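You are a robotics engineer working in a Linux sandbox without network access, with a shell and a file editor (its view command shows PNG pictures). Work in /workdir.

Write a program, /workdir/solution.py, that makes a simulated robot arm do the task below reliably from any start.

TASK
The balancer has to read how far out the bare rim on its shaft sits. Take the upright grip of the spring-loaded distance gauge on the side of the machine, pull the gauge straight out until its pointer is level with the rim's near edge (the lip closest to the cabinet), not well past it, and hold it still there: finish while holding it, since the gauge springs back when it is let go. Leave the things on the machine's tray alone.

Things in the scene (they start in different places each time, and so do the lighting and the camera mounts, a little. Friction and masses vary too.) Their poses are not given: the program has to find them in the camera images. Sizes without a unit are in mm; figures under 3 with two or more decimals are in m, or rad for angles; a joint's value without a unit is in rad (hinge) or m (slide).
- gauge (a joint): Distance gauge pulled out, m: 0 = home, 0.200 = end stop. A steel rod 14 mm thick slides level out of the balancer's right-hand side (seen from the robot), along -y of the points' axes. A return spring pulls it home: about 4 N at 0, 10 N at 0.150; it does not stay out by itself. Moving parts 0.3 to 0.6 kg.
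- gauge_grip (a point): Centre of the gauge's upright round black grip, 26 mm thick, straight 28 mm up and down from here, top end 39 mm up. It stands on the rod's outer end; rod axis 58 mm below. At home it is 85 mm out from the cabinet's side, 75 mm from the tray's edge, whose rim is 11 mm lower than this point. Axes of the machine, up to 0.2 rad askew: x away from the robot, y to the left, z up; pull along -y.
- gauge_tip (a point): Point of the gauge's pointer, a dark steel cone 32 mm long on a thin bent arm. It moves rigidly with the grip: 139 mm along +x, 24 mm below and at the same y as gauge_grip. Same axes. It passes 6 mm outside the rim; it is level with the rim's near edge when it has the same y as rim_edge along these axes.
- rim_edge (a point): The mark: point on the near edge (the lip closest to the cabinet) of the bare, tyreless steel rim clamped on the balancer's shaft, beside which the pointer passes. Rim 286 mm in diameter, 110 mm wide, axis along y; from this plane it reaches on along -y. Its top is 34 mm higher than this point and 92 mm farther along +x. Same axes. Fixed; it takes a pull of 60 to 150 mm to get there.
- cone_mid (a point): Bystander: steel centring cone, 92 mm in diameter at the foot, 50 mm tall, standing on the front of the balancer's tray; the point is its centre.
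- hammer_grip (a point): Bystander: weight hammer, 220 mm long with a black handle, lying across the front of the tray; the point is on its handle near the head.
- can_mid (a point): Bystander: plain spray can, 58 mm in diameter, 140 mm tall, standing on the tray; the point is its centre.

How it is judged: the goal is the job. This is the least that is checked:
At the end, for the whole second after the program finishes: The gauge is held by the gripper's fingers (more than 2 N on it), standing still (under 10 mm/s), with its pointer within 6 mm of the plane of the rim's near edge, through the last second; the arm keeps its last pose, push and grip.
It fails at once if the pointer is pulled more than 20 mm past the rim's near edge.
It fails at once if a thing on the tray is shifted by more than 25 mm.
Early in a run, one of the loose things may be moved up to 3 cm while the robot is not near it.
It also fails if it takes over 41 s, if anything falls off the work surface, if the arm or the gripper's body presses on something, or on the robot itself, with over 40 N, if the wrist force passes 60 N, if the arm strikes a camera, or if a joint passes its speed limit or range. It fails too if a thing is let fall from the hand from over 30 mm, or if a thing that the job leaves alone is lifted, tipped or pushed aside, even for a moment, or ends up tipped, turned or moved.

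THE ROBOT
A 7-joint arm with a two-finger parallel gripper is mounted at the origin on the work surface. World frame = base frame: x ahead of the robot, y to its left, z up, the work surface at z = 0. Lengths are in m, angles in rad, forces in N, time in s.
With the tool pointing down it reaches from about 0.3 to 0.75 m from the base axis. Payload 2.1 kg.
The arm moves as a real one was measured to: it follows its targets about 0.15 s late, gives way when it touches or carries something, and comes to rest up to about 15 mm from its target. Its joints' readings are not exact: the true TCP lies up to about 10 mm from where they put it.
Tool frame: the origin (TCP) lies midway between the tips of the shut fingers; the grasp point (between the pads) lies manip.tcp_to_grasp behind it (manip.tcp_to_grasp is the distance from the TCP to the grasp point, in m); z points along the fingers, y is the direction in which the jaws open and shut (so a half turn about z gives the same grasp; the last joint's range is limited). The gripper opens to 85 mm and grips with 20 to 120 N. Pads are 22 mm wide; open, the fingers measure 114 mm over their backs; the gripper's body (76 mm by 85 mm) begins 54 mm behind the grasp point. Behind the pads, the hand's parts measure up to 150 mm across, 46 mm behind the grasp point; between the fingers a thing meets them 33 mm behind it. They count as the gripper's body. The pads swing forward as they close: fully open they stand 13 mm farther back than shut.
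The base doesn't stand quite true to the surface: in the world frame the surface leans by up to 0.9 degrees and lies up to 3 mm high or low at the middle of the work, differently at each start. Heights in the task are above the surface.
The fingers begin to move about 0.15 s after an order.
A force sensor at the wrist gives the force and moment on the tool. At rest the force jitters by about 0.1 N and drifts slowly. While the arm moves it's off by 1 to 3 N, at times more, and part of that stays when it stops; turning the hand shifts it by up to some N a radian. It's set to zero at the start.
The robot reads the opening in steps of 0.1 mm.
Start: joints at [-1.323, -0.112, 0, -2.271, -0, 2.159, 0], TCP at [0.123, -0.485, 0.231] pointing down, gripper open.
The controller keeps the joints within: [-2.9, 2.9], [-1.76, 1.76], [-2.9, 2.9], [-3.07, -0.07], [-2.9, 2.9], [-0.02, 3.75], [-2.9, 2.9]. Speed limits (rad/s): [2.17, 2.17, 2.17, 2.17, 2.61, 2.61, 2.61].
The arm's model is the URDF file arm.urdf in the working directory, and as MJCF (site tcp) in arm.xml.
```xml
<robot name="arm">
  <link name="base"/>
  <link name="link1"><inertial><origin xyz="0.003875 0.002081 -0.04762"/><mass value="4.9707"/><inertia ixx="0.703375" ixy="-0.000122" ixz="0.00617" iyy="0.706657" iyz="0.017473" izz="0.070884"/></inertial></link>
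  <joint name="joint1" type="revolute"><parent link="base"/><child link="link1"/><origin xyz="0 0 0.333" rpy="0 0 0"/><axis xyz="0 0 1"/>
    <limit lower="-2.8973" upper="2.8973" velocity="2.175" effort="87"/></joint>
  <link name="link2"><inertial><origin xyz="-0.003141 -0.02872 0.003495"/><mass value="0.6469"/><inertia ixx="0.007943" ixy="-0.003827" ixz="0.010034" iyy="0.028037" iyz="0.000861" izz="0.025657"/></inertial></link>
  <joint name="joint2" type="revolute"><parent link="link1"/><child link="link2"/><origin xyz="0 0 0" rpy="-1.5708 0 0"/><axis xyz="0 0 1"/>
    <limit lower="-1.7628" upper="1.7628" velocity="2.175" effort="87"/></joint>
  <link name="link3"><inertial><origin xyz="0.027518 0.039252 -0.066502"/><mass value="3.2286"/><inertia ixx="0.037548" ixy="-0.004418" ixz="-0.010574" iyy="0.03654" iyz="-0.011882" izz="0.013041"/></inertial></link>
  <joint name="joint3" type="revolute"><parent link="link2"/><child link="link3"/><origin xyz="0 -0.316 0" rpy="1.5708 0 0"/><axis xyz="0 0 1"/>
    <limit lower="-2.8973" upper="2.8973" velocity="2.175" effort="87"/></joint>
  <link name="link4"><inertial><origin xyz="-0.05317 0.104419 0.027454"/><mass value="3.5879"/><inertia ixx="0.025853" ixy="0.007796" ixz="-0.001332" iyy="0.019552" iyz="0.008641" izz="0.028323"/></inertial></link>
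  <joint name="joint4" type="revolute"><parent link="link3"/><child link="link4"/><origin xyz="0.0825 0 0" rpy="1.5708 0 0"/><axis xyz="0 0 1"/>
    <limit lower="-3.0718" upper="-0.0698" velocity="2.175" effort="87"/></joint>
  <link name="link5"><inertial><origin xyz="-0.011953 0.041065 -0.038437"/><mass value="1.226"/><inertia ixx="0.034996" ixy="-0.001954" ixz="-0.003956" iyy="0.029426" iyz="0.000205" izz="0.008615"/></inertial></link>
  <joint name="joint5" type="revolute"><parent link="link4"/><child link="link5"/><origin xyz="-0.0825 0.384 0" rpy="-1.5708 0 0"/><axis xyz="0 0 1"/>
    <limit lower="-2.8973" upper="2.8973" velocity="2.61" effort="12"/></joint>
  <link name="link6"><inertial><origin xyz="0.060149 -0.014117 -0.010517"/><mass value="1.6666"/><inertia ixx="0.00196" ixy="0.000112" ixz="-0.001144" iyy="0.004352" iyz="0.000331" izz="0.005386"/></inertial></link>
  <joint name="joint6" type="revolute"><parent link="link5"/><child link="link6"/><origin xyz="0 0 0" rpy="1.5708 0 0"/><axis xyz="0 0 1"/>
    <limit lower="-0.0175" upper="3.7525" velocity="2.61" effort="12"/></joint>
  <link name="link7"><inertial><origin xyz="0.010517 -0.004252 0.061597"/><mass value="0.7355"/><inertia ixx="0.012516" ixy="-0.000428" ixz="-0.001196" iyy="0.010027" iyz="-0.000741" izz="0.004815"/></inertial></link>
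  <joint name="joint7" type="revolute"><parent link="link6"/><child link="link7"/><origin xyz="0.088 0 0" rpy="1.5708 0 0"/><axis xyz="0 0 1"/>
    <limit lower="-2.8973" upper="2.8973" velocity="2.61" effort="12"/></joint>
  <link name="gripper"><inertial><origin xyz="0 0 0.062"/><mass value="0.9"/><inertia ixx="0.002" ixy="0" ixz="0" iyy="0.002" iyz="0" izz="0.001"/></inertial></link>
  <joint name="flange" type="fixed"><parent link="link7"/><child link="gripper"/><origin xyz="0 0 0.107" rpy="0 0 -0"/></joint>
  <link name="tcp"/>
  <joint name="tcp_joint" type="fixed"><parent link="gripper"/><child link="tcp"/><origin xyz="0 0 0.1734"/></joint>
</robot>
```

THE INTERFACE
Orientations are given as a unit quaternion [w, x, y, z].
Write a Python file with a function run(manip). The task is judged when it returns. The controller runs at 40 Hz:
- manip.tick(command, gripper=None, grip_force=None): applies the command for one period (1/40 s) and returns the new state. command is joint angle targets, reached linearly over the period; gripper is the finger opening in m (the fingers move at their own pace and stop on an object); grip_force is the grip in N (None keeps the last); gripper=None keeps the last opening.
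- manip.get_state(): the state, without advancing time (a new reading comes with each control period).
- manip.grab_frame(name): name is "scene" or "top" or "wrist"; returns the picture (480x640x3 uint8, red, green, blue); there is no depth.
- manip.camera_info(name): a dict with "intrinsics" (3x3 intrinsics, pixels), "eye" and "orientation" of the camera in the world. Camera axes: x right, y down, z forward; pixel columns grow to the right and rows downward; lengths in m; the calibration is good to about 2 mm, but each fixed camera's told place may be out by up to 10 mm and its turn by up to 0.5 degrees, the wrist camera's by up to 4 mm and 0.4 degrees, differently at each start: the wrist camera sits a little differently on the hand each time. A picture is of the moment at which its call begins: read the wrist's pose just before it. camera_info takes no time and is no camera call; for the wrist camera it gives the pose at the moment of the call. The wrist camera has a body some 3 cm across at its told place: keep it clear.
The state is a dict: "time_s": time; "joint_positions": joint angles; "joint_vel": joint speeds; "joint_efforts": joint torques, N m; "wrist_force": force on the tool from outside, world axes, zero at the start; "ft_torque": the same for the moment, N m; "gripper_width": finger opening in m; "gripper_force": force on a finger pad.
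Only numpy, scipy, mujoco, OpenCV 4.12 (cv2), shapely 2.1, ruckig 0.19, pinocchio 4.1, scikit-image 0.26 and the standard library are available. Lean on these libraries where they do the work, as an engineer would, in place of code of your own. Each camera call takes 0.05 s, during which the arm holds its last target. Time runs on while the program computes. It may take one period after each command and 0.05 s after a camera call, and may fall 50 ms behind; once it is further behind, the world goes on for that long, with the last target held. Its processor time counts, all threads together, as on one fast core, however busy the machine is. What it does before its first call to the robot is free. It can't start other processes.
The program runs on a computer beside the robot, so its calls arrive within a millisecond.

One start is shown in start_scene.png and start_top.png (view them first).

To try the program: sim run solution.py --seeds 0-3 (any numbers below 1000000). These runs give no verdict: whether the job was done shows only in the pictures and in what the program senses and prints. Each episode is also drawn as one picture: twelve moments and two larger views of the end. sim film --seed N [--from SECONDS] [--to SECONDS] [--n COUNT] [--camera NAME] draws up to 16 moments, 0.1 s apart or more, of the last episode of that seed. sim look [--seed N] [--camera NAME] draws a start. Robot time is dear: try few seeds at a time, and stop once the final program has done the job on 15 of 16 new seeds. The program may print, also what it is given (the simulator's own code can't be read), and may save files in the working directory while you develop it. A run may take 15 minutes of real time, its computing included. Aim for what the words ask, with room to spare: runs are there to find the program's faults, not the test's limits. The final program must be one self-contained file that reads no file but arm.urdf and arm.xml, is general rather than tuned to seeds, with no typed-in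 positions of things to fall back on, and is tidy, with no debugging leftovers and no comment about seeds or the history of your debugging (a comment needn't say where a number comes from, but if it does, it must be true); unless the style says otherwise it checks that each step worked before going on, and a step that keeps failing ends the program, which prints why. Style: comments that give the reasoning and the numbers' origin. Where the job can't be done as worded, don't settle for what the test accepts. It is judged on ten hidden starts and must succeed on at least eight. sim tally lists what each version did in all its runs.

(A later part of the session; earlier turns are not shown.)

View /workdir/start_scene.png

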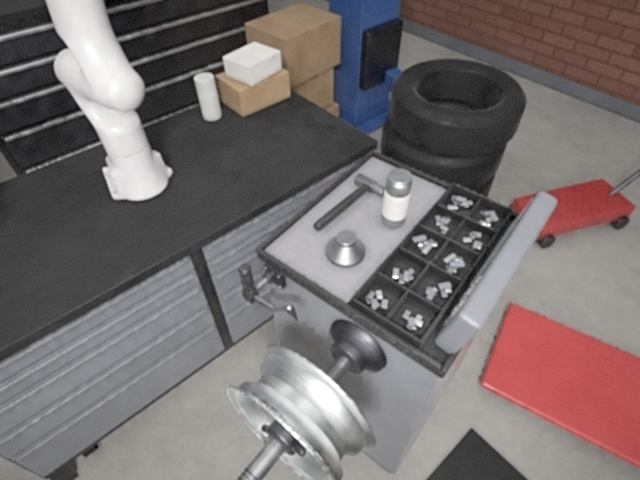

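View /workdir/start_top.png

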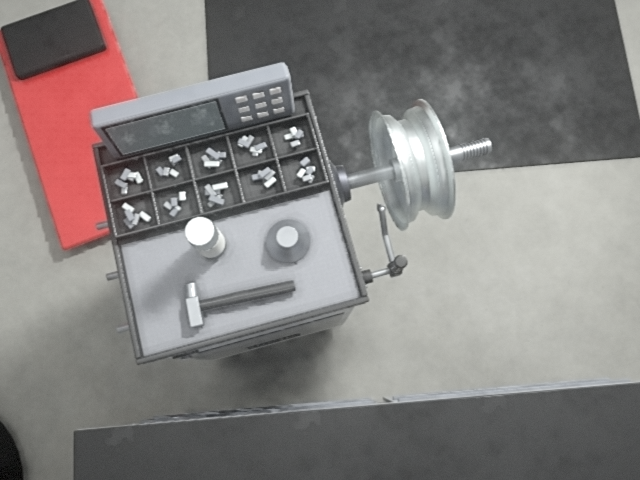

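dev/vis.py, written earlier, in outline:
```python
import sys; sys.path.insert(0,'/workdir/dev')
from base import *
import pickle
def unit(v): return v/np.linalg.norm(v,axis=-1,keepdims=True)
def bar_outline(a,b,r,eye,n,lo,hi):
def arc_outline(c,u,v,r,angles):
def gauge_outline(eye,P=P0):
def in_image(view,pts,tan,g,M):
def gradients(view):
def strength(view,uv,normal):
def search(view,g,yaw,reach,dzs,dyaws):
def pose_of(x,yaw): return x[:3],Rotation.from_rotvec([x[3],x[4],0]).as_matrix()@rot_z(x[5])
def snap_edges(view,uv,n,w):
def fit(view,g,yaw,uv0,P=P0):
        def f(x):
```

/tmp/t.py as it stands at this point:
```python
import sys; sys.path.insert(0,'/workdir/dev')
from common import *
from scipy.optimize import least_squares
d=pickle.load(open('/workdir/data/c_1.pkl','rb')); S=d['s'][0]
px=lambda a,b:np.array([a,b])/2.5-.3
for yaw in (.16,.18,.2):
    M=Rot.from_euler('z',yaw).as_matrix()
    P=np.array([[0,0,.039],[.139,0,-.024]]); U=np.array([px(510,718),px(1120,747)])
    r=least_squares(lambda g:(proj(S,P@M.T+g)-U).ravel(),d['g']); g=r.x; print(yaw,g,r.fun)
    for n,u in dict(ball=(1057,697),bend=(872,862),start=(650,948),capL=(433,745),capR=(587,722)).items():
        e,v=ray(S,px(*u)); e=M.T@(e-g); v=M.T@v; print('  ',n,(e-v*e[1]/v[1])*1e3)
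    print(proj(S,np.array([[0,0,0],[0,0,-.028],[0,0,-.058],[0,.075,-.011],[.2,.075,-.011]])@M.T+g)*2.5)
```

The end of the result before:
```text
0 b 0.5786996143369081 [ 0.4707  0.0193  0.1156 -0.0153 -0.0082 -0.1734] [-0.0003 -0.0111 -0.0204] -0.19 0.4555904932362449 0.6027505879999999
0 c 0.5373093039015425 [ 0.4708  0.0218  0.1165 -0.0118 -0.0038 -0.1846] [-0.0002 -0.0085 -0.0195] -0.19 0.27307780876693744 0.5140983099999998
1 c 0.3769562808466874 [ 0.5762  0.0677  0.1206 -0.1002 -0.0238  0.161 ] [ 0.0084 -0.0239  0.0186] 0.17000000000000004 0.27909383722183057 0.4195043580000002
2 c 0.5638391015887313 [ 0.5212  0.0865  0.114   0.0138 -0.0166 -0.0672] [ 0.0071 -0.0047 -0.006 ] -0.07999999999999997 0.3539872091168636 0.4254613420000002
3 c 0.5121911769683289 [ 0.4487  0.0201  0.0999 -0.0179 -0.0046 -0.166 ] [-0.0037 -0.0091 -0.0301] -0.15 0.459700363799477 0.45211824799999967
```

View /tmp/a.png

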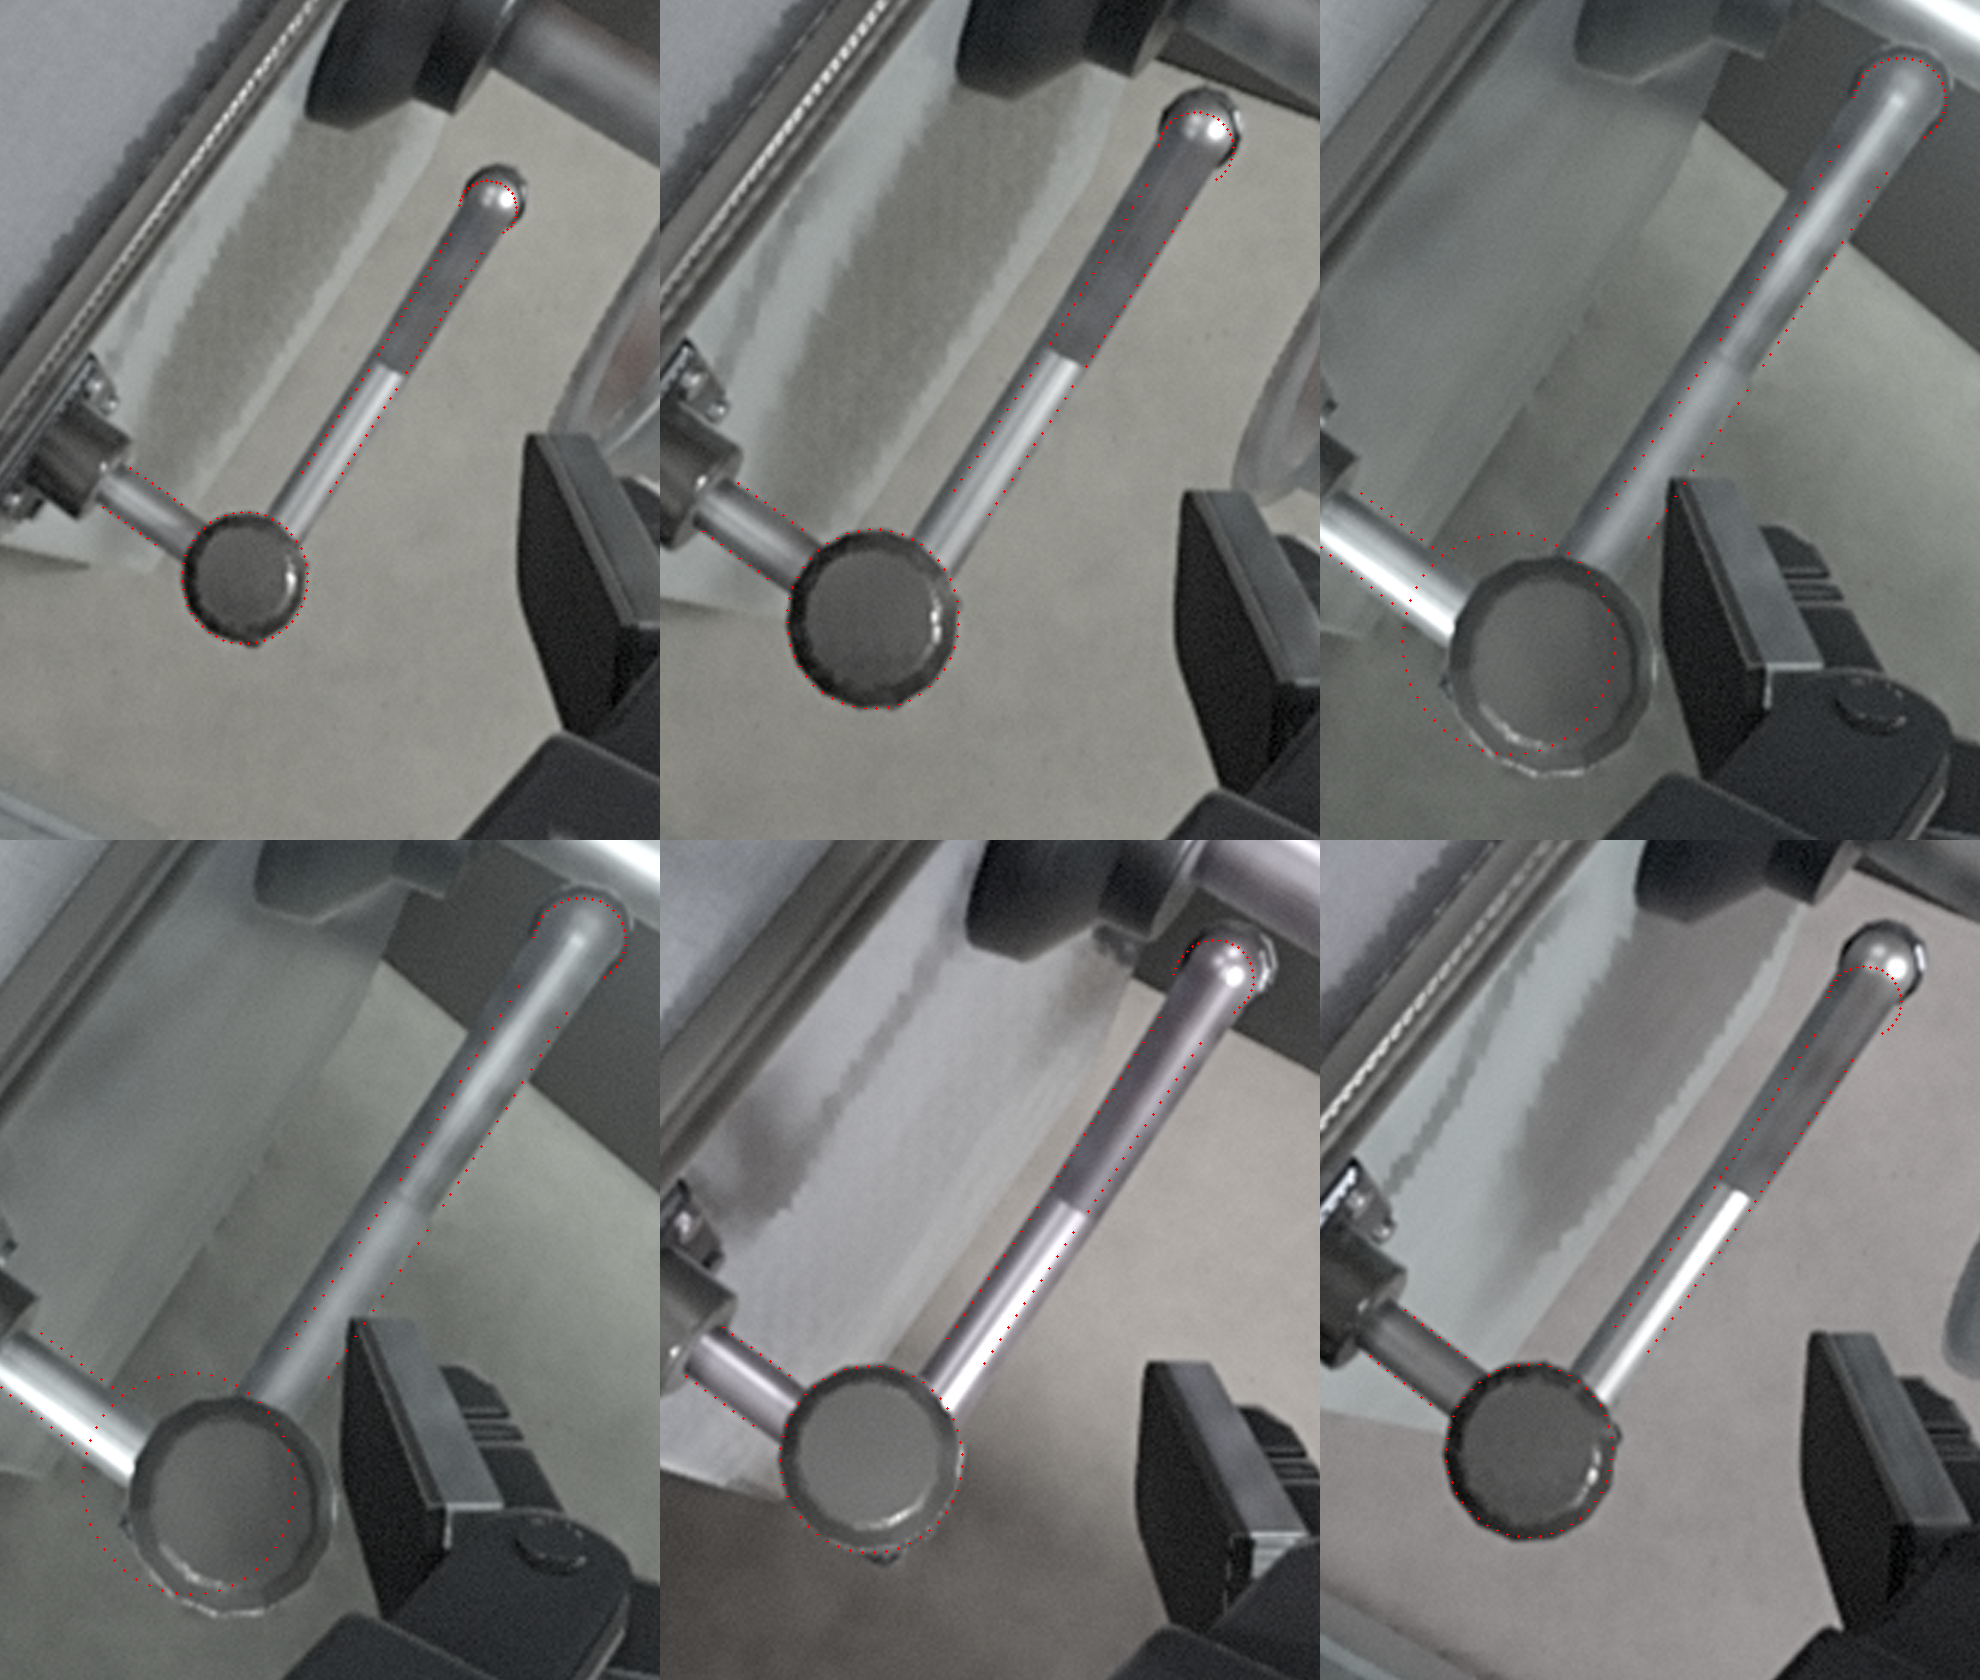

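```bash
cd /workdir; cat > /tmp/cal.py <<'E'
import sys; sys.path.insert(0,'/workdir/dev')
from vis import *
H={(0,'b'):[(319.5,366.5),(403,237.5)],(0,'c'):[(309.2,360.5),(418.5,196.5)],(1,'c'):[(362,377),(480,188)],(2,'c'):[(321,334),(441,171)],(3,'c'):[(315,359),(434.5,196.5)]}
P=dict(P0,cap_r=13.6,bar_r=6,ball_r=8.6,ball_x=118.4,ball_z=.5)
V=[];X=[]
for (i,k),U in H.items():
    d=pickle.load(open(f'/workdir/data/c_{i}.pkl','rb')); v=View(*d[k]); gradients(v)
    pts=np.array([[0,0,.034],[.1184,0,.0005]])
    r=least_squares(lambda x:(v.project(pts@rot_z(x[3]).T+x[:3])-U).ravel(),np.r_[d['g'],d['yaw']]).x
    V.append(v);X.append(np.r_[r[:3],0,0,r[3]]); print(X[-1])
X=np.array(X); free=['cap_r','ball_r','bar_r','rod_r']
for w in [3,3,2,2,1.5]:
    T=[]
    for v,x in zip(V,X):
        g,M=pose_of(x,0); uv,n=in_image(v,*gauge_outline(M.T@(v.eye-g),P),g,M); T.append((*snap_edges(v,uv,n,w),n))
    def f(p):
        Q=dict(P,**dict(zip(free,p))); o=[]
        for v,x,(t,wt,n) in zip(V,p[len(free):].reshape(-1,6),T):
            g,M=pose_of(x,0); o+=[wt*((v.project(gauge_outline(M.T@(v.eye-g),Q)[0]@M.T+g)-t)*n).sum(1),x[3:5]/.02*1.5]
        return np.concatenate(o)
    r=least_squares(f,np.r_[[P[k] for k in free],X.ravel()],loss='soft_l1',f_scale=.5,x_scale='jac')
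    P.update(zip(free,r.x.round(2).tolist())); X=r.x[len(free):].reshape(-1,6); print(P,np.median(abs(r.fun)))
print(X)
out=[draw(v,x,P) for v,x in zip(V,X)]
cv2.imwrite('/tmp/a.png',np.vstack([np.hstack(out[:3]),np.hstack(out[2:5])]))
E
python /tmp/cal.py
```

View /tmp/a.png

```text
[ 0.4699  0.0192  0.1322  0.      0.     -0.1685]
[ 0.4704  0.0219  0.1277  0.      0.     -0.1706]
[0.5777 0.0651 0.1225 0.     0.     0.1833]
[ 0.5201  0.0849  0.1244  0.      0.     -0.0768]
[ 0.4476  0.0201  0.1222  0.      0.     -0.1603]
{'cap_r': 13.5, 'cap_z': 34, 'ball_x': 118.4, 'ball_z': 0.5, 'ball_r': 8.43, 'bend_x': 73.5, 'bend_z': -46, 'bar_r': 6.34, 'rod_r': 6.52, 'root_z': -58} 0.26393713387294604
{'cap_r': 13.49, 'cap_z': 34, 'ball_x': 118.4, 'ball_z': 0.5, 'ball_r': 8.38, 'bend_x': 73.5, 'bend_z': -46, 'bar_r': 6.5, 'rod_r': 6.46, 'root_z': -58} 0.24856324975515015
{'cap_r': 13.51, 'cap_z': 34, 'ball_x': 118.4, 'ball_z': 0.5, 'ball_r': 8.43, 'bend_x': 73.5, 'bend_z': -46, 'bar_r': 6.54, 'rod_r': 6.51, 'root_z': -58} 0.19506495357918135
{'cap_r': 13.51, 'cap_z': 34, 'ball_x': 118.4, 'ball_z': 0.5, 'ball_r': 8.45, 'bend_x': 73.5, 'bend_z': -46, 'bar_r': 6.55, 'rod_r': 6.53, 'root_z': -58} 0.2115978727284479
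{'cap_r': 13.51, 'cap_z': 34, 'ball_x': 118.4, 'ball_z': 0.5, 'ball_r': 8.46, 'bend_x': 73.5, 'bend_z': -46, 'bar_r': 6.56, 'rod_r': 6.54, 'root_z': -58} 0.19925791372899682
[[ 0.4705  0.0199  0.1267  0.0023 -0.0076 -0.1795]
 [ 0.4708  0.0221  0.1246  0.0025 -0.007  -0.1767]
 [ 0.5777  0.0649  0.1219 -0.0089 -0.002   0.1864]
 [ 0.5206  0.0855  0.1249  0.0011 -0.0154 -0.0707]
 [ 0.4489  0.0199  0.1188  0.0021 -0.0127 -0.1556]]
```

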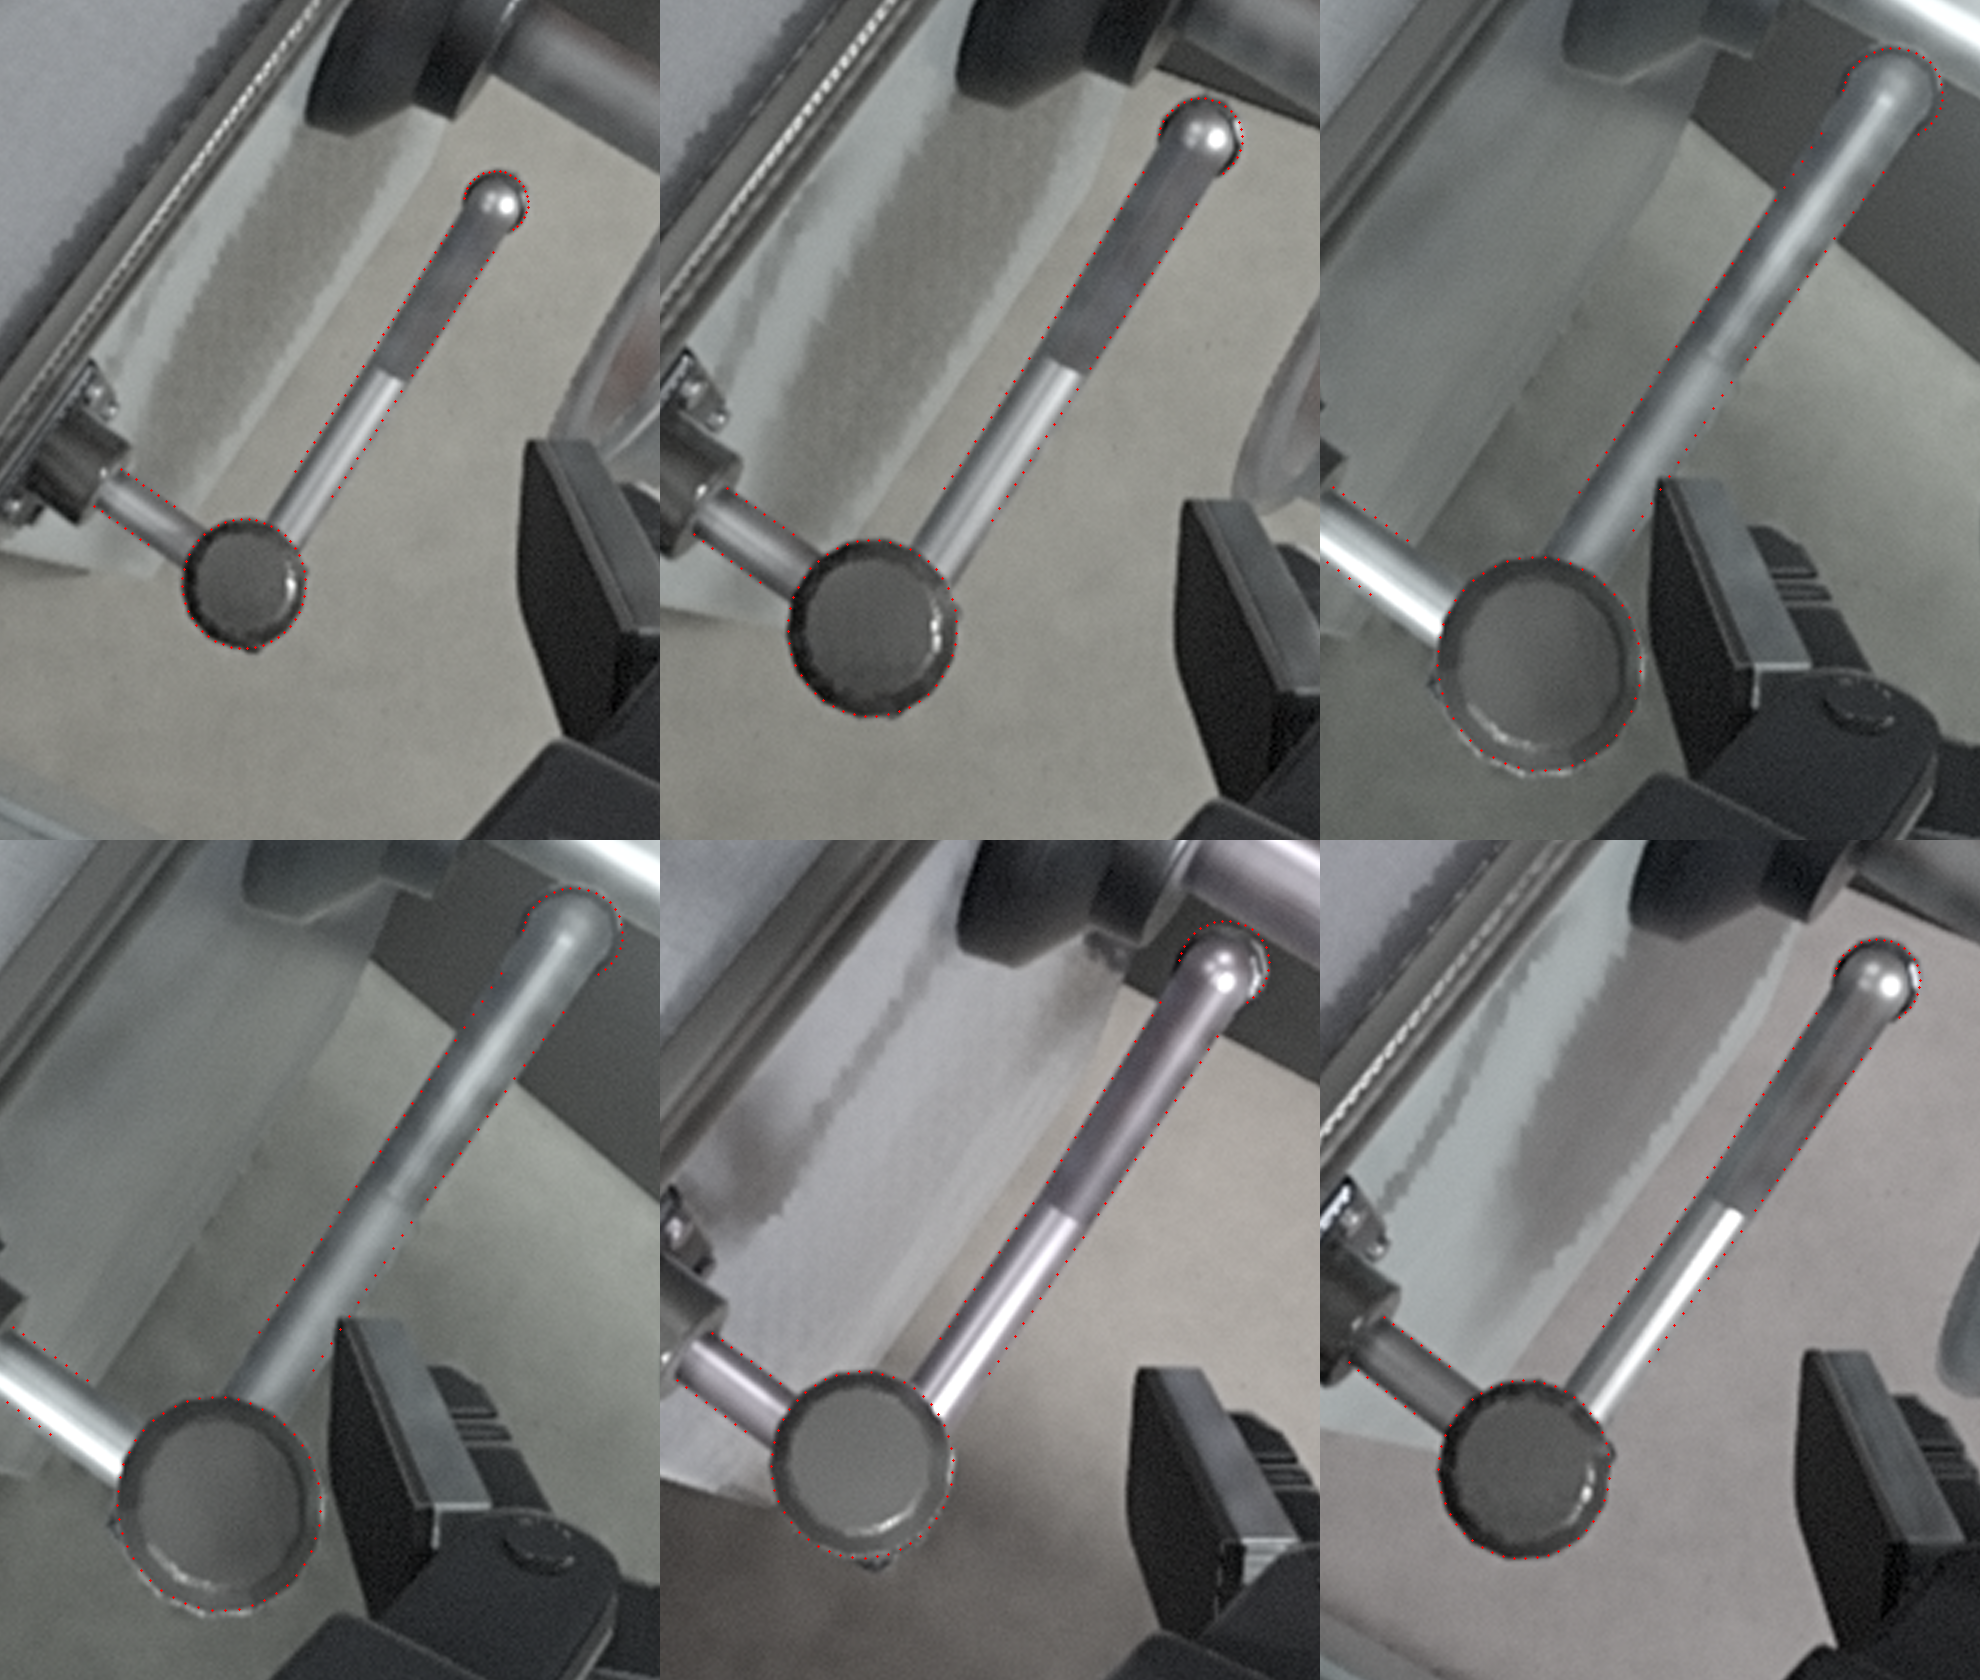

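```bash
cd /workdir; cat > solution.py <<'E'
"""Pull a wheel balancer's distance gauge out to the rim's near edge and hold it there.

1. The two fixed cameras find the tray's light mat, which places the machine to about 3 cm.
2. The wrist camera finds the gauge by its outline, then the rim's near lip from beyond it.
3. The hand takes the grip, tilted so that the wrist camera keeps pointer and lip in sight.
4. It pulls to just short of the lip, then closes the gap that it sees between the two.

The joint readings are off by millimetres, and differently from move to move, so every fine
measurement is made within one picture and the joints only carry the hand between pictures.

"Gauge axes": origin at the grip's centre, x away from the robot, y to the cabinet, z up.
"""
from collections import deque
from dataclasses import dataclass

import cv2
import mujoco
import numpy as np
from scipy.optimize import least_squares
from scipy.spatial.transform import Rotation

cv2.setNumThreads(1)
X, Y, Z = np.eye(3)
DT = 1 / 40

# Sizes from the task's description, in gauge axes.
GRIP_WIDTH = 0.026
ROD_Z = -0.058
PULL_RANGE = (0.060, 0.150)
RIM_RADIUS = 0.143
# The mark is 92 mm before and 109 mm above the rim's axis; the tip (139, -24) is 6 mm outside it.
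RIM_AXIS = np.array([0.235, 0.0, -0.138])
# The pointer's cone aims at the rim's axis, so its base lies 32 mm farther out than the tip.
CONE_BASE = np.array([0.1184, 0.0, 0.0005])

# Sizes measured in the cameras' pictures, in gauge axes.
MAT_X, MAT_Y, MAT_Z = (-0.036, 0.195), (0.091, 0.530), -0.016
CAP_Z, CAP_RADIUS = 0.034, 0.0135
ARM_ROOT, ARM_BEND = np.array([0.014, 0.0, ROD_Z]), np.array([0.0735, 0.0, -0.046])
BAR_RADIUS, CONE_RADIUS = 0.0065, 0.0085

# Tilting the hand by 35 degrees puts its camera right over the grip, looking out at the pointer.
# Heading it 35 degrees to the left leans it away from the tray and keeps the joints in range.
HAND_TILT = HAND_HEADING = np.radians(35)

# Heights of the grasp point over the grip's centre.
SURVEY_HEIGHT = 0.150  # clears the gauge by some 9 cm, three times the fixed cameras' error
HOVER_HEIGHT = 0.080   # fingertips some 2 cm over the grip's top
GRASP_HEIGHT = 0.018   # the grip's top stays 8 mm clear of the palm

GRIP_FORCE = 70.0      # even at a friction of 0.3 this holds four times the spring's 10 N
FREE_FORCE_LIMIT = 15.0  # the sensor is off by some N; nothing should be touched on the way
PULL_FORCE_LIMIT = 35.0  # well over the spring, well under the wrist's 60 N
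STOP_SHORT = 0.012     # first stop before the lip: twice the error of a survey-and-pull
LEVEL = 0.0015         # gap at which the pointer counts as level, a quarter of the allowance
TIME_LIMIT = 41.0


class StepFailed(Exception):
    """A step did not work; the message says why."""


def unit(v):
    return v / np.linalg.norm(v, axis=-1, keepdims=True)


def rot_z(angle):
    return Rotation.from_euler("z", angle).as_matrix()


def spread(reach, step):
    """Evenly spaced values from -reach to reach."""
    n = round(reach / step)
    return step * np.arange(-n, n + 1)


# ---------------------------------------------------------------------------------- seeing

@dataclass
class Pose:
    """Gauge axes in the world."""
    origin: np.ndarray
    axes: np.ndarray

    def to_world(self, points):
        return points @ self.axes.T + self.origin

    def to_local(self, points):
        return (points - self.origin) @ self.axes

    @property
    def yaw(self):
        return np.arctan2(self.axes[1, 0], self.axes[0, 0])


class View:
    """A picture with its camera's pose. Brightness is logarithmic, so that an edge has about
    the same strength in light and in shade."""

    def __init__(self, info, rgb):
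        self.intrinsics = np.array(info["intrinsics"])
        self.eye = np.array(info["eye"])
        self.axes = Rotation.from_quat(np.roll(info["orientation"], -1)).as_matrix()
        self.size = np.array(rgb.shape[1::-1])
        colour = np.log(rgb.astype(np.float32) + 20)  # the offset calms the noise in black parts
        self.brightness = colour.mean(-1)
        smooth = cv2.GaussianBlur(colour, (0, 0), 1.0)
        self.slope_u = cv2.Sobel(smooth, -1, 1, 0, scale=1 / 8)
        self.slope_v = cv2.Sobel(smooth, -1, 0, 1, scale=1 / 8)

    @classmethod
    def grab(cls, manip, name):
        return cls(manip.camera_info(name), manip.grab_frame(name))

    def homogeneous(self, vectors):
        return vectors @ (self.axes @ self.intrinsics.T)

    def project(self, points):
        h = self.homogeneous(points - self.eye)
        return h[..., :2] / h[..., 2:]

    def contains(self, pixels):
        return np.all((pixels > 2) & (pixels < self.size - 3), axis=-1)


def sample(image, pixels):
    """Interpolate an image at a 2-D array of pixel positions."""
    return cv2.remap(image, pixels.astype(np.float32), None, cv2.INTER_LINEAR,
                     borderMode=cv2.BORDER_REPLICATE)


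def search_mat(views, centre, reach, cell, heights, yaws):
    """Best (contrast, grip position, yaw) for a light mat in a dark frame, in top-down warps.
    Only the mat's border is compared, since loose things cover its middle."""
    band = 0.010  # about the width of the tray's dark frame
    x = np.arange(MAT_X[0] - band + cell / 2, MAT_X[1] + band, cell)
    y = np.arange(MAT_Y[0] - band + cell / 2, MAT_Y[1] + band, cell)
    inset = np.minimum.outer(np.minimum(x - MAT_X[0], MAT_X[1] - x),
                             np.minimum(y - MAT_Y[0], MAT_Y[1] - y))
    light, dark = (inset > 0) & (inset < 2 * band), inset <= 0
    template = (light / light.sum() - dark / dark.sum()).astype(np.float32)

    n = round(reach / cell)
    i, j = np.mgrid[-n:n + len(x), -n:n + len(y)]
    grid = np.stack([x[0] + i * cell, y[0] + j * cell, np.full(i.shape, MAT_Z)], -1)
    found = []
    for yaw in yaws:
        for height in heights:
            pose = Pose(np.array([centre[0], centre[1], height]), rot_z(yaw))
            points = pose.to_world(grid)
            warp = sum(sample(v.brightness, v.project(points)) for v in views) / len(views)
            _, score, _, (col, row) = cv2.minMaxLoc(cv2.matchTemplate(warp, template, cv2.TM_CCORR))
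            found.append((score, pose.to_world(cell * np.array([row - n, col - n, 0])), yaw))
    return max(found, key=lambda f: f[0])


def find_machine(top, scene):
    """Rough pose of the gauge at home. The top camera searches all of the arm's reach ahead;
    the scene camera then adds the height."""
    _, grip, yaw = search_mat([top], (0.525, 0.0), 0.25, 0.005,
                              np.linspace(0.0, 0.3, 5), spread(0.24, 0.04))
    for reach, cell, heights, yaws in ((0.040, 0.005, spread(0.09, 0.01), spread(0.03, 0.015)),
                                       (0.008, 0.002, spread(0.009, 0.003), spread(0.01, 0.005))):
        contrast, grip, yaw = search_mat([top, scene], grip, reach, cell,
                                         grip[2] + heights, yaw + yaws)
    if contrast < 0.15:
        raise StepFailed(f"the balancer's tray was not found (contrast {contrast:.2f})")
    return Pose(grip, rot_z(yaw))


def arc_outline(centre, u, v, radius, angles):
    cos, sin = np.cos(angles)[:, None], np.sin(angles)[:, None]
    return centre + radius * (cos * u + sin * v), cos * v - sin * u


def bar_outline(start, end, eye, shares):
    axis = start + shares[:, None] * (end - start)
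    side = BAR_RADIUS * unit(np.cross(end - start, start - eye))
    return np.vstack([axis + side, axis - side]), np.tile(unit(end - start), (2 * len(shares), 1))


def gauge_outline(view, pose):
    """The gauge's outline seen from above: points in gauge axes and their normals in the picture.
    From there the cone points away from the camera and shows only its round base."""
    eye = pose.to_local(view.eye)
    sight = unit(CONE_BASE - eye)
    ahead = unit(np.cross(sight, Y))
    parts = [
        arc_outline(CAP_Z * Z, X, Y, CAP_RADIUS, np.linspace(0, 2 * np.pi, 40, endpoint=False)),
        arc_outline(CONE_BASE, ahead, np.cross(sight, ahead), CONE_RADIUS, np.linspace(-2, 2, 24)),
        bar_outline(ARM_BEND, CONE_BASE, eye, np.linspace(0.05, 0.8, 12)),
        bar_outline(ARM_ROOT, ARM_BEND, eye, np.linspace(0.35, 0.95, 8)),
        bar_outline(ROD_Z * Z, ROD_Z * Z + 0.05 * Y, eye, np.linspace(0.6, 1.0, 5)),
    ]
    points, tangents = (np.vstack(part) for part in zip(*parts))
    along = unit(view.project(pose.to_world(points + 1e-4 * tangents))
                 - view.project(pose.to_world(points)))
    return points, np.column_stack([-along[:, 1], along[:, 0]])


def edge_weight(strength):
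    """Saturates, so that a glint on the steel counts little more than a faint true edge."""
    return strength / (strength + 0.02)


def edge_field(view):
    """Edge weights as two channels of doubled edge angle. Doubling drops the edge's sign: the
    steel is lighter or darker than its background depending on the lighting."""
    slope = view.slope_u.mean(-1) + 1j * view.slope_v.mean(-1)
    strength = np.abs(slope) + 1e-6
    field = (slope / strength) ** 2 * edge_weight(strength)
    return cv2.GaussianBlur(np.dstack([field.real, field.imag]).astype(np.float32), (0, 0), 1.0)


def outline_match(view, field, pose, shifts):
    """How well the outline lies on edges (1 at best), for each of the shifts of the pose."""
    points, normals = gauge_outline(view, pose)
    h = (view.homogeneous(pose.to_world(points) - view.eye).astype(np.float32)[:, None]
         + view.homogeneous(shifts).astype(np.float32))
    u, v = normals.T
    doubled = np.column_stack([u * u - v * v, 2 * u * v]).astype(np.float32)
    return (sample(field, h[..., :2] / h[..., 2:]) @ doubled[:, :, None]).mean(0)[:, 0]


def refine_gauge(view, start):
    """Pull the outline onto the nearest edges, to a fraction of a pixel."""
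    def pose_of(x):
        return Pose(start.origin + x[:3], Rotation.from_rotvec(x[3:]).as_matrix() @ start.axes)

    x = np.zeros(6)
    for window in (3.0, 2.0, 2.0):
        points, normals = gauge_outline(view, pose_of(x))
        steps = spread(window, 0.25)
        probes = view.project(pose_of(x).to_world(points))[:, None] + steps[:, None] * normals[:, None]
        across = (sample(view.slope_u, probes) * normals[:, 0, None, None]
                  + sample(view.slope_v, probes) * normals[:, 1, None, None])
        strength = np.sqrt((across ** 2).mean(-1))
        peak = (strength * np.exp(-0.5 * (steps / window) ** 2)).argmax(1)
        rows = np.arange(len(points))
        edges = probes[rows, peak]
        weights = edge_weight(strength[rows, peak]) * (np.abs(steps[peak]) < window)

        def misfit(x):
            offsets = ((view.project(pose_of(x).to_world(points)) - edges) * normals).sum(1)
            # One picture shows tilt poorly; the machine is level to about 0.015 rad.
            return np.r_[weights * offsets, x[3:5] / 0.015]

        x = least_squares(misfit, x, loss="soft_l1", f_scale=0.5, x_scale=[1e-3] * 3 + [1e-2] * 3).x
    return pose_of(x)


def find_gauge(view, guess, rough=False):
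    """Pose of the gauge from one wrist picture; its known size gives the distance.
    A rough guess (from the fixed cameras) gets a wider search."""
    if rough:
        level, rises, turns = spread(0.046, 0.002), spread(0.042, 0.006), spread(0.045, 0.015)
    else:
        level, rises, turns = spread(0.010, 0.001), spread(0.009, 0.003), spread(0.03, 0.01)
    shifts = np.array([(dx, dy, 0.0) for dx in level for dy in level])
    field = edge_field(view)
    candidates = []
    for rise in rises:
        for turn in turns:
            pose = Pose(guess.origin + rise * Z, rot_z(guess.yaw + turn))
            match = outline_match(view, field, pose, shifts)
            candidates.append((match.max(), Pose(pose.origin + shifts[match.argmax()], pose.axes)))
    # The grid is coarse, so the best few are all refined before one is chosen.
    candidates.sort(key=lambda c: -c[0])
    poses = [refine_gauge(view, pose) for _, pose in candidates[:4]]
    matches = [outline_match(view, field, pose, np.zeros((1, 3)))[0] for pose in poses]
    if max(matches) < 0.25:
        raise StepFailed(f"the gauge was not recognised (outline match {max(matches):.2f})")
    return poses[np.argmax(matches)]


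def find_lip(view, gauge, nearest, farthest):
    """The pull still needed to bring the pointer level with the rim's near lip.

    The picture is unrolled onto the rim's cylinder, where the lip is a straight line. The arc
    beyond the shaft is used, where the bright steel stands against the dark floor covering.
    The lip is the first such step from the cabinet's side: later ones are the rim's grooves."""
    cell = 0.00025
    pulls = np.arange(nearest, farthest, cell)
    eye = gauge.to_local(view.eye) - RIM_AXIS
    angles = np.arctan2(eye[0], eye[2]) + np.radians(np.arange(9, 50))
    circle = RIM_AXIS + RIM_RADIUS * (np.sin(angles)[:, None] * X + np.cos(angles)[:, None] * Z)
    pixels = view.project(gauge.to_world(circle[:, None] - pulls[:, None] * Y))
    pixels = pixels[view.contains(pixels).all(1)]
    if len(pixels) < 8:
        raise StepFailed("the rim's lip is out of the wrist camera's sight")
    strip = sample(view.brightness, pixels)
    span = 8  # the step is taken over 2 mm, less than the lip's thickness
    step = np.median(strip[:, span:] - strip[:, :-span], axis=0)
    strong = np.flatnonzero(step > max(0.15, 0.4 * step.max()))
    if len(strong) == 0 or strong[0] == 0:
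        raise StepFailed("the rim's near lip was not found")
    return pulls[strong[0] + step[strong[0]:strong[0] + span].argmax()] + span * cell / 2


# ---------------------------------------------------------------------------------- moving

def hand_axes(yaw):
    """Tool axes for the grasp: jaws level, camera on the outer side."""
    out = rot_z(yaw + HAND_HEADING) @ X
    z = out * np.sin(HAND_TILT) - Z * np.cos(HAND_TILT)
    x = -out * np.cos(HAND_TILT) - Z * np.sin(HAND_TILT)
    return np.column_stack([x, np.cross(z, x), z])


def ramp(distance, top_speed, shortest):
    """Minimum-jerk progress from 0 to 1, one value per period. It peaks at 15/8 of its mean speed."""
    seconds = max(shortest, 15 / 8 * distance / top_speed)
    t = np.linspace(0, 1, round(seconds / DT) + 1)[1:]
    return t ** 3 * (10 - 15 * t + 6 * t * t)


class Arm:
    """Moves the grasp point. The arm is soft and has friction, so its target is led by an
    integral of the position error."""

    LAG = 6            # periods: the arm follows 0.15 s late
    GAIN = 3.0         # 1/s; gain x lag is under 0.5, which leaves little overshoot
    MAX_LEAD = 0.040   # rest error (15 mm) plus the give under the spring's pull, with a margin
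    MAX_STEP = 1.5 * DT  # rad per period, 70 % of the slowest joint's limit
    POSTURE = np.array([0.0, 0.0, 0.0, -2.4, 1.0, 2.6, 1.5])  # picks the elbow-up solution

    def __init__(self, manip):
        self.model = mujoco.MjModel.from_xml_path("arm.xml")
        self.data = mujoco.MjData(self.model)
        self.low, self.high = (self.model.jnt_range + [0.06, -0.06]).T
        self.manip = manip
        self.state = manip.get_state()
        self.command = np.array(self.state["joint_positions"])
        self.goal, self.axes = self.forward(self.command)
        self.recent_goals = deque([self.goal], maxlen=self.LAG + 1)
        self.lead = np.zeros(3)
        self.free = np.eye(3)  # projection onto the directions in which the hand can move
        self.force_limit = FREE_FORCE_LIMIT

    def forward(self, joints):
        self.data.qpos[:] = joints
        mujoco.mj_kinematics(self.model, self.data)
        axes = self.data.site("tcp").xmat.reshape(3, 3).copy()
        return self.data.site("tcp").xpos - self.manip.tcp_to_grasp * axes[:, 2], axes

    def inverse(self, point, axes, joints):
        jacobian = np.zeros((6, 7))
        for _ in range(80):
            now, now_axes = self.forward(joints)
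            error = np.r_[point - now, Rotation.from_matrix(axes @ now_axes.T).as_rotvec()]
            if np.abs(error).max() < 2e-5:
                return joints
            mujoco.mj_comPos(self.model, self.data)
            mujoco.mj_jac(self.model, self.data, jacobian[:3], jacobian[3:], now,
                          self.model.body("gripper").id)
            step = jacobian.T @ np.linalg.solve(jacobian @ jacobian.T + 1e-5 * np.eye(6), error)
            joints = np.clip(joints + step * min(1.0, 0.2 / np.abs(step).max()), self.low, self.high)
        raise StepFailed(f"the hand cannot reach {np.round(point, 3)}")

    @property
    def position(self):
        return self.forward(self.state["joint_positions"])[0]

    def tick(self, joints, **gripper):
        self.command = self.command + np.clip(joints - self.command, -self.MAX_STEP, self.MAX_STEP)
        self.state = self.manip.tick(self.command, **gripper)
        force = np.linalg.norm(self.state["wrist_force"])
        if force > self.force_limit:
            raise StepFailed(f"the hand met {force:.0f} N")

    def wait(self, seconds, **gripper):
        for _ in range(round(seconds / DT)):
            self.tick(self.command, **gripper)

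    def swing(self, point, axes):
        """A long move in joint space."""
        start = self.command
        end = self.inverse(point, axes, self.POSTURE)
        for share in ramp(np.abs(end - start).max(), 1.2, 1.0):
            self.tick(start + share * (end - start))
        self.wait(0.3)
        self.goal, self.axes = point, axes
        self.recent_goals = deque([point], maxlen=self.LAG + 1)

    def track(self, goal):
        """One period towards the goal; returns the distance from where the hand should be by now."""
        self.goal = goal
        self.recent_goals.append(goal)
        error = self.free @ (self.recent_goals[0] - self.position)
        self.lead = np.clip(self.lead + self.GAIN * DT * error, -self.MAX_LEAD, self.MAX_LEAD)
        self.tick(self.inverse(goal + self.lead, self.axes, self.command))
        return np.linalg.norm(error)

    def glide(self, point, top_speed, tolerance):
        """A straight move, ending at rest within the tolerance unless friction prevents it."""
        start = self.goal
        for share in ramp(np.linalg.norm(point - start), top_speed, 0.4):
            self.track(start + share * (point - start))
        for period in range(round(1.2 / DT)):
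            if self.track(point) < tolerance and period >= self.LAG:
                break
        self.wait(0.2)


# ---------------------------------------------------------------------------------- the job

def look(arm, measure, tries=3):
    """Measure in a wrist picture, taking another one if it cannot be read."""
    for tries_left in reversed(range(tries)):
        try:
            return measure(View.grab(arm.manip, "wrist"))
        except StepFailed:
            if tries_left == 0:
                raise
            arm.wait(0.1)


def survey(arm):
    """Returns the gauge's pose at home and the pull that reaches the lip."""
    rough = find_machine(View.grab(arm.manip, "top"), View.grab(arm.manip, "scene"))
    # Standing 2 cm back keeps the grip above the open fingers in the picture.
    arm.swing(rough.to_world(SURVEY_HEIGHT * Z - 0.02 * X), hand_axes(rough.yaw))
    gauge = look(arm, lambda view: find_gauge(view, rough, rough=True))

    # From beyond the longest pull the near lip is always the rim's outline.
    arm.glide(gauge.to_world(SURVEY_HEIGHT * Z - PULL_RANGE[1] * Y), 0.2, 0.004)
    margin = 0.015
    pull = look(arm, lambda view: find_lip(view, gauge, PULL_RANGE[0] - margin, PULL_RANGE[1] + margin))
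    return gauge, pull


def holding(arm):
    return (abs(arm.state["gripper_width"] - GRIP_WIDTH) < 0.005
            and arm.state["gripper_force"] > GRIP_FORCE / 4)


def take_grip(arm, gauge):
    """Come down over the grip, looking again on the way, and close. Returns the gauge's pose."""
    for _ in range(2):
        arm.glide(gauge.origin + HOVER_HEIGHT * Z, 0.2, 0.002)
        gauge = look(arm, lambda view: find_gauge(view, gauge))
        for _ in range(3):
            arm.glide(gauge.origin + GRASP_HEIGHT * Z, 0.08, 0.001)
            gauge = look(arm, lambda view: find_gauge(view, gauge))
            if np.linalg.norm(gauge.origin + GRASP_HEIGHT * Z - arm.position) < 0.003:
                break

        # The closing fingers may push the hand aside a little.
        arm.force_limit = PULL_FORCE_LIMIT
        arm.wait(1.2, gripper=0.0, grip_force=GRIP_FORCE)
        if holding(arm):
            return look(arm, lambda view: find_gauge(view, gauge))
        width = arm.state["gripper_width"]
        arm.wait(1.0, gripper=0.085)
        arm.force_limit = FREE_FORCE_LIMIT
    raise StepFailed(f"the fingers did not get hold of the grip (they closed to {1000 * width:.0f} mm)")


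def pull_to_lip(arm, home, pull):
    """Pull out along the rod and level the pointer by eye. Returns the gap left."""
    outward = rot_z(home.yaw) @ -Y
    # Across the rod the hand is left soft: correcting it there would only fight the slide.
    arm.free = np.outer(outward, outward)
    grip_from_hand = home.origin - arm.position

    def seen_gap(view):
        gauge = find_gauge(view, Pose(arm.position + grip_from_hand, home.axes))
        return find_lip(view, gauge, -0.015, 0.030)

    def advance(distance, top_speed):
        behind = outward @ (arm.goal - arm.position)
        arm.glide(arm.goal + (distance - behind) * outward, top_speed, 0.0005)
        if not holding(arm):
            raise StepFailed("the grip slipped out of the fingers")
        return look(arm, seen_gap)

    gap = advance(pull - STOP_SHORT, 0.07)
    while arm.state["time_s"] < TIME_LIMIT - 4.0:  # a correction takes up to about 3 s
        if abs(gap) > LEVEL:
            gap = advance(gap, 0.02)
            continue
        # It must also stay level with the target frozen, as it will be after the program.
        before = arm.position
        arm.wait(0.6)
        gap = look(arm, seen_gap)
        if holding(arm) and abs(gap) < 1.5 * LEVEL and np.linalg.norm(arm.position - before) < 0.001:
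            return gap
    raise StepFailed(f"time ran out with the pointer {1000 * gap:+.1f} mm short of the lip")


def run(manip):
    arm = Arm(manip)
    try:
        gauge, pull = survey(arm)
        print(f"The lip is {1000 * pull:.0f} mm out from the gauge's home.")
        gauge = take_grip(arm, gauge)
        gap = pull_to_lip(arm, gauge, pull)
        print(f"Holding the gauge, with the pointer {1000 * gap:+.1f} mm short of the lip.")
    except StepFailed as reason:
        print(f"Stopped: {reason}.")
E
cat > /tmp/t.py <<'E'
import sys,time,pickle; sys.path.insert(0,'/workdir')
from solution import *
import solution as S
np.set_printoptions(precision=4,suppress=True,linewidth=160)
for i,k in [(0,'b'),(0,'c'),(1,'c'),(2,'c'),(3,'c')]:
    d=pickle.load(open(f'/workdir/data/c_{i}.pkl','rb')); t=time.process_time()
    r=find_machine(View(*d['top']),View(*d['scene'])); t1=time.process_time()
    v=View(*d[k]); g=find_gauge(v,r,True); t2=time.process_time()
    g2=find_gauge(v,g);t3=time.process_time()
    print(i,k,r.origin,g.origin,g.yaw,g2.origin,outline_match(v,edge_field(v),g,np.zeros((1,3))),find_lip(View(*d['a']),g,.045,.165),t1-t,t2-t1,t3-t2)
E
python /tmp/t.py
```

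```text
0 b [0.4701 0.0316 0.136 ] [0.4704 0.0198 0.1269] -0.17891542436763547 [0.4705 0.0198 0.1269] [0.6991] 0.06900000000000002 0.400556275 0.8039044179999999 0.17808290100000024
0 c [0.4701 0.0316 0.136 ] [0.4707 0.022  0.1246] -0.17594877136087056 [0.4707 0.022  0.1247] [0.6891] 0.07175000000000002 0.39833727900000016 0.8343793690000001 0.18138948299999935
1 c [0.575  0.0792 0.087 ] [0.5775 0.065  0.1193] 0.1843311622916159 [0.5775 0.065  0.1196] [0.5685] 0.11275000000000006 0.3974953609999998 0.8521183410000006 0.17691529299999953
2 c [0.5124 0.0933 0.12  ] [0.5223 0.0891 0.0785] -0.08339736129400238 [0.5223 0.0893 0.0764] [0.6186] 0.11350000000000006 0.39260775900000056 0.7054690560000001 0.11431903399999932
3 c [0.452  0.0311 0.13  ] [0.4489 0.0198 0.119 ] -0.15528938788219201 [0.4489 0.0199 0.1189] [0.7212] 0.08925000000000004 0.2795345969999996 0.5954440100000005 0.12069094099999944
```

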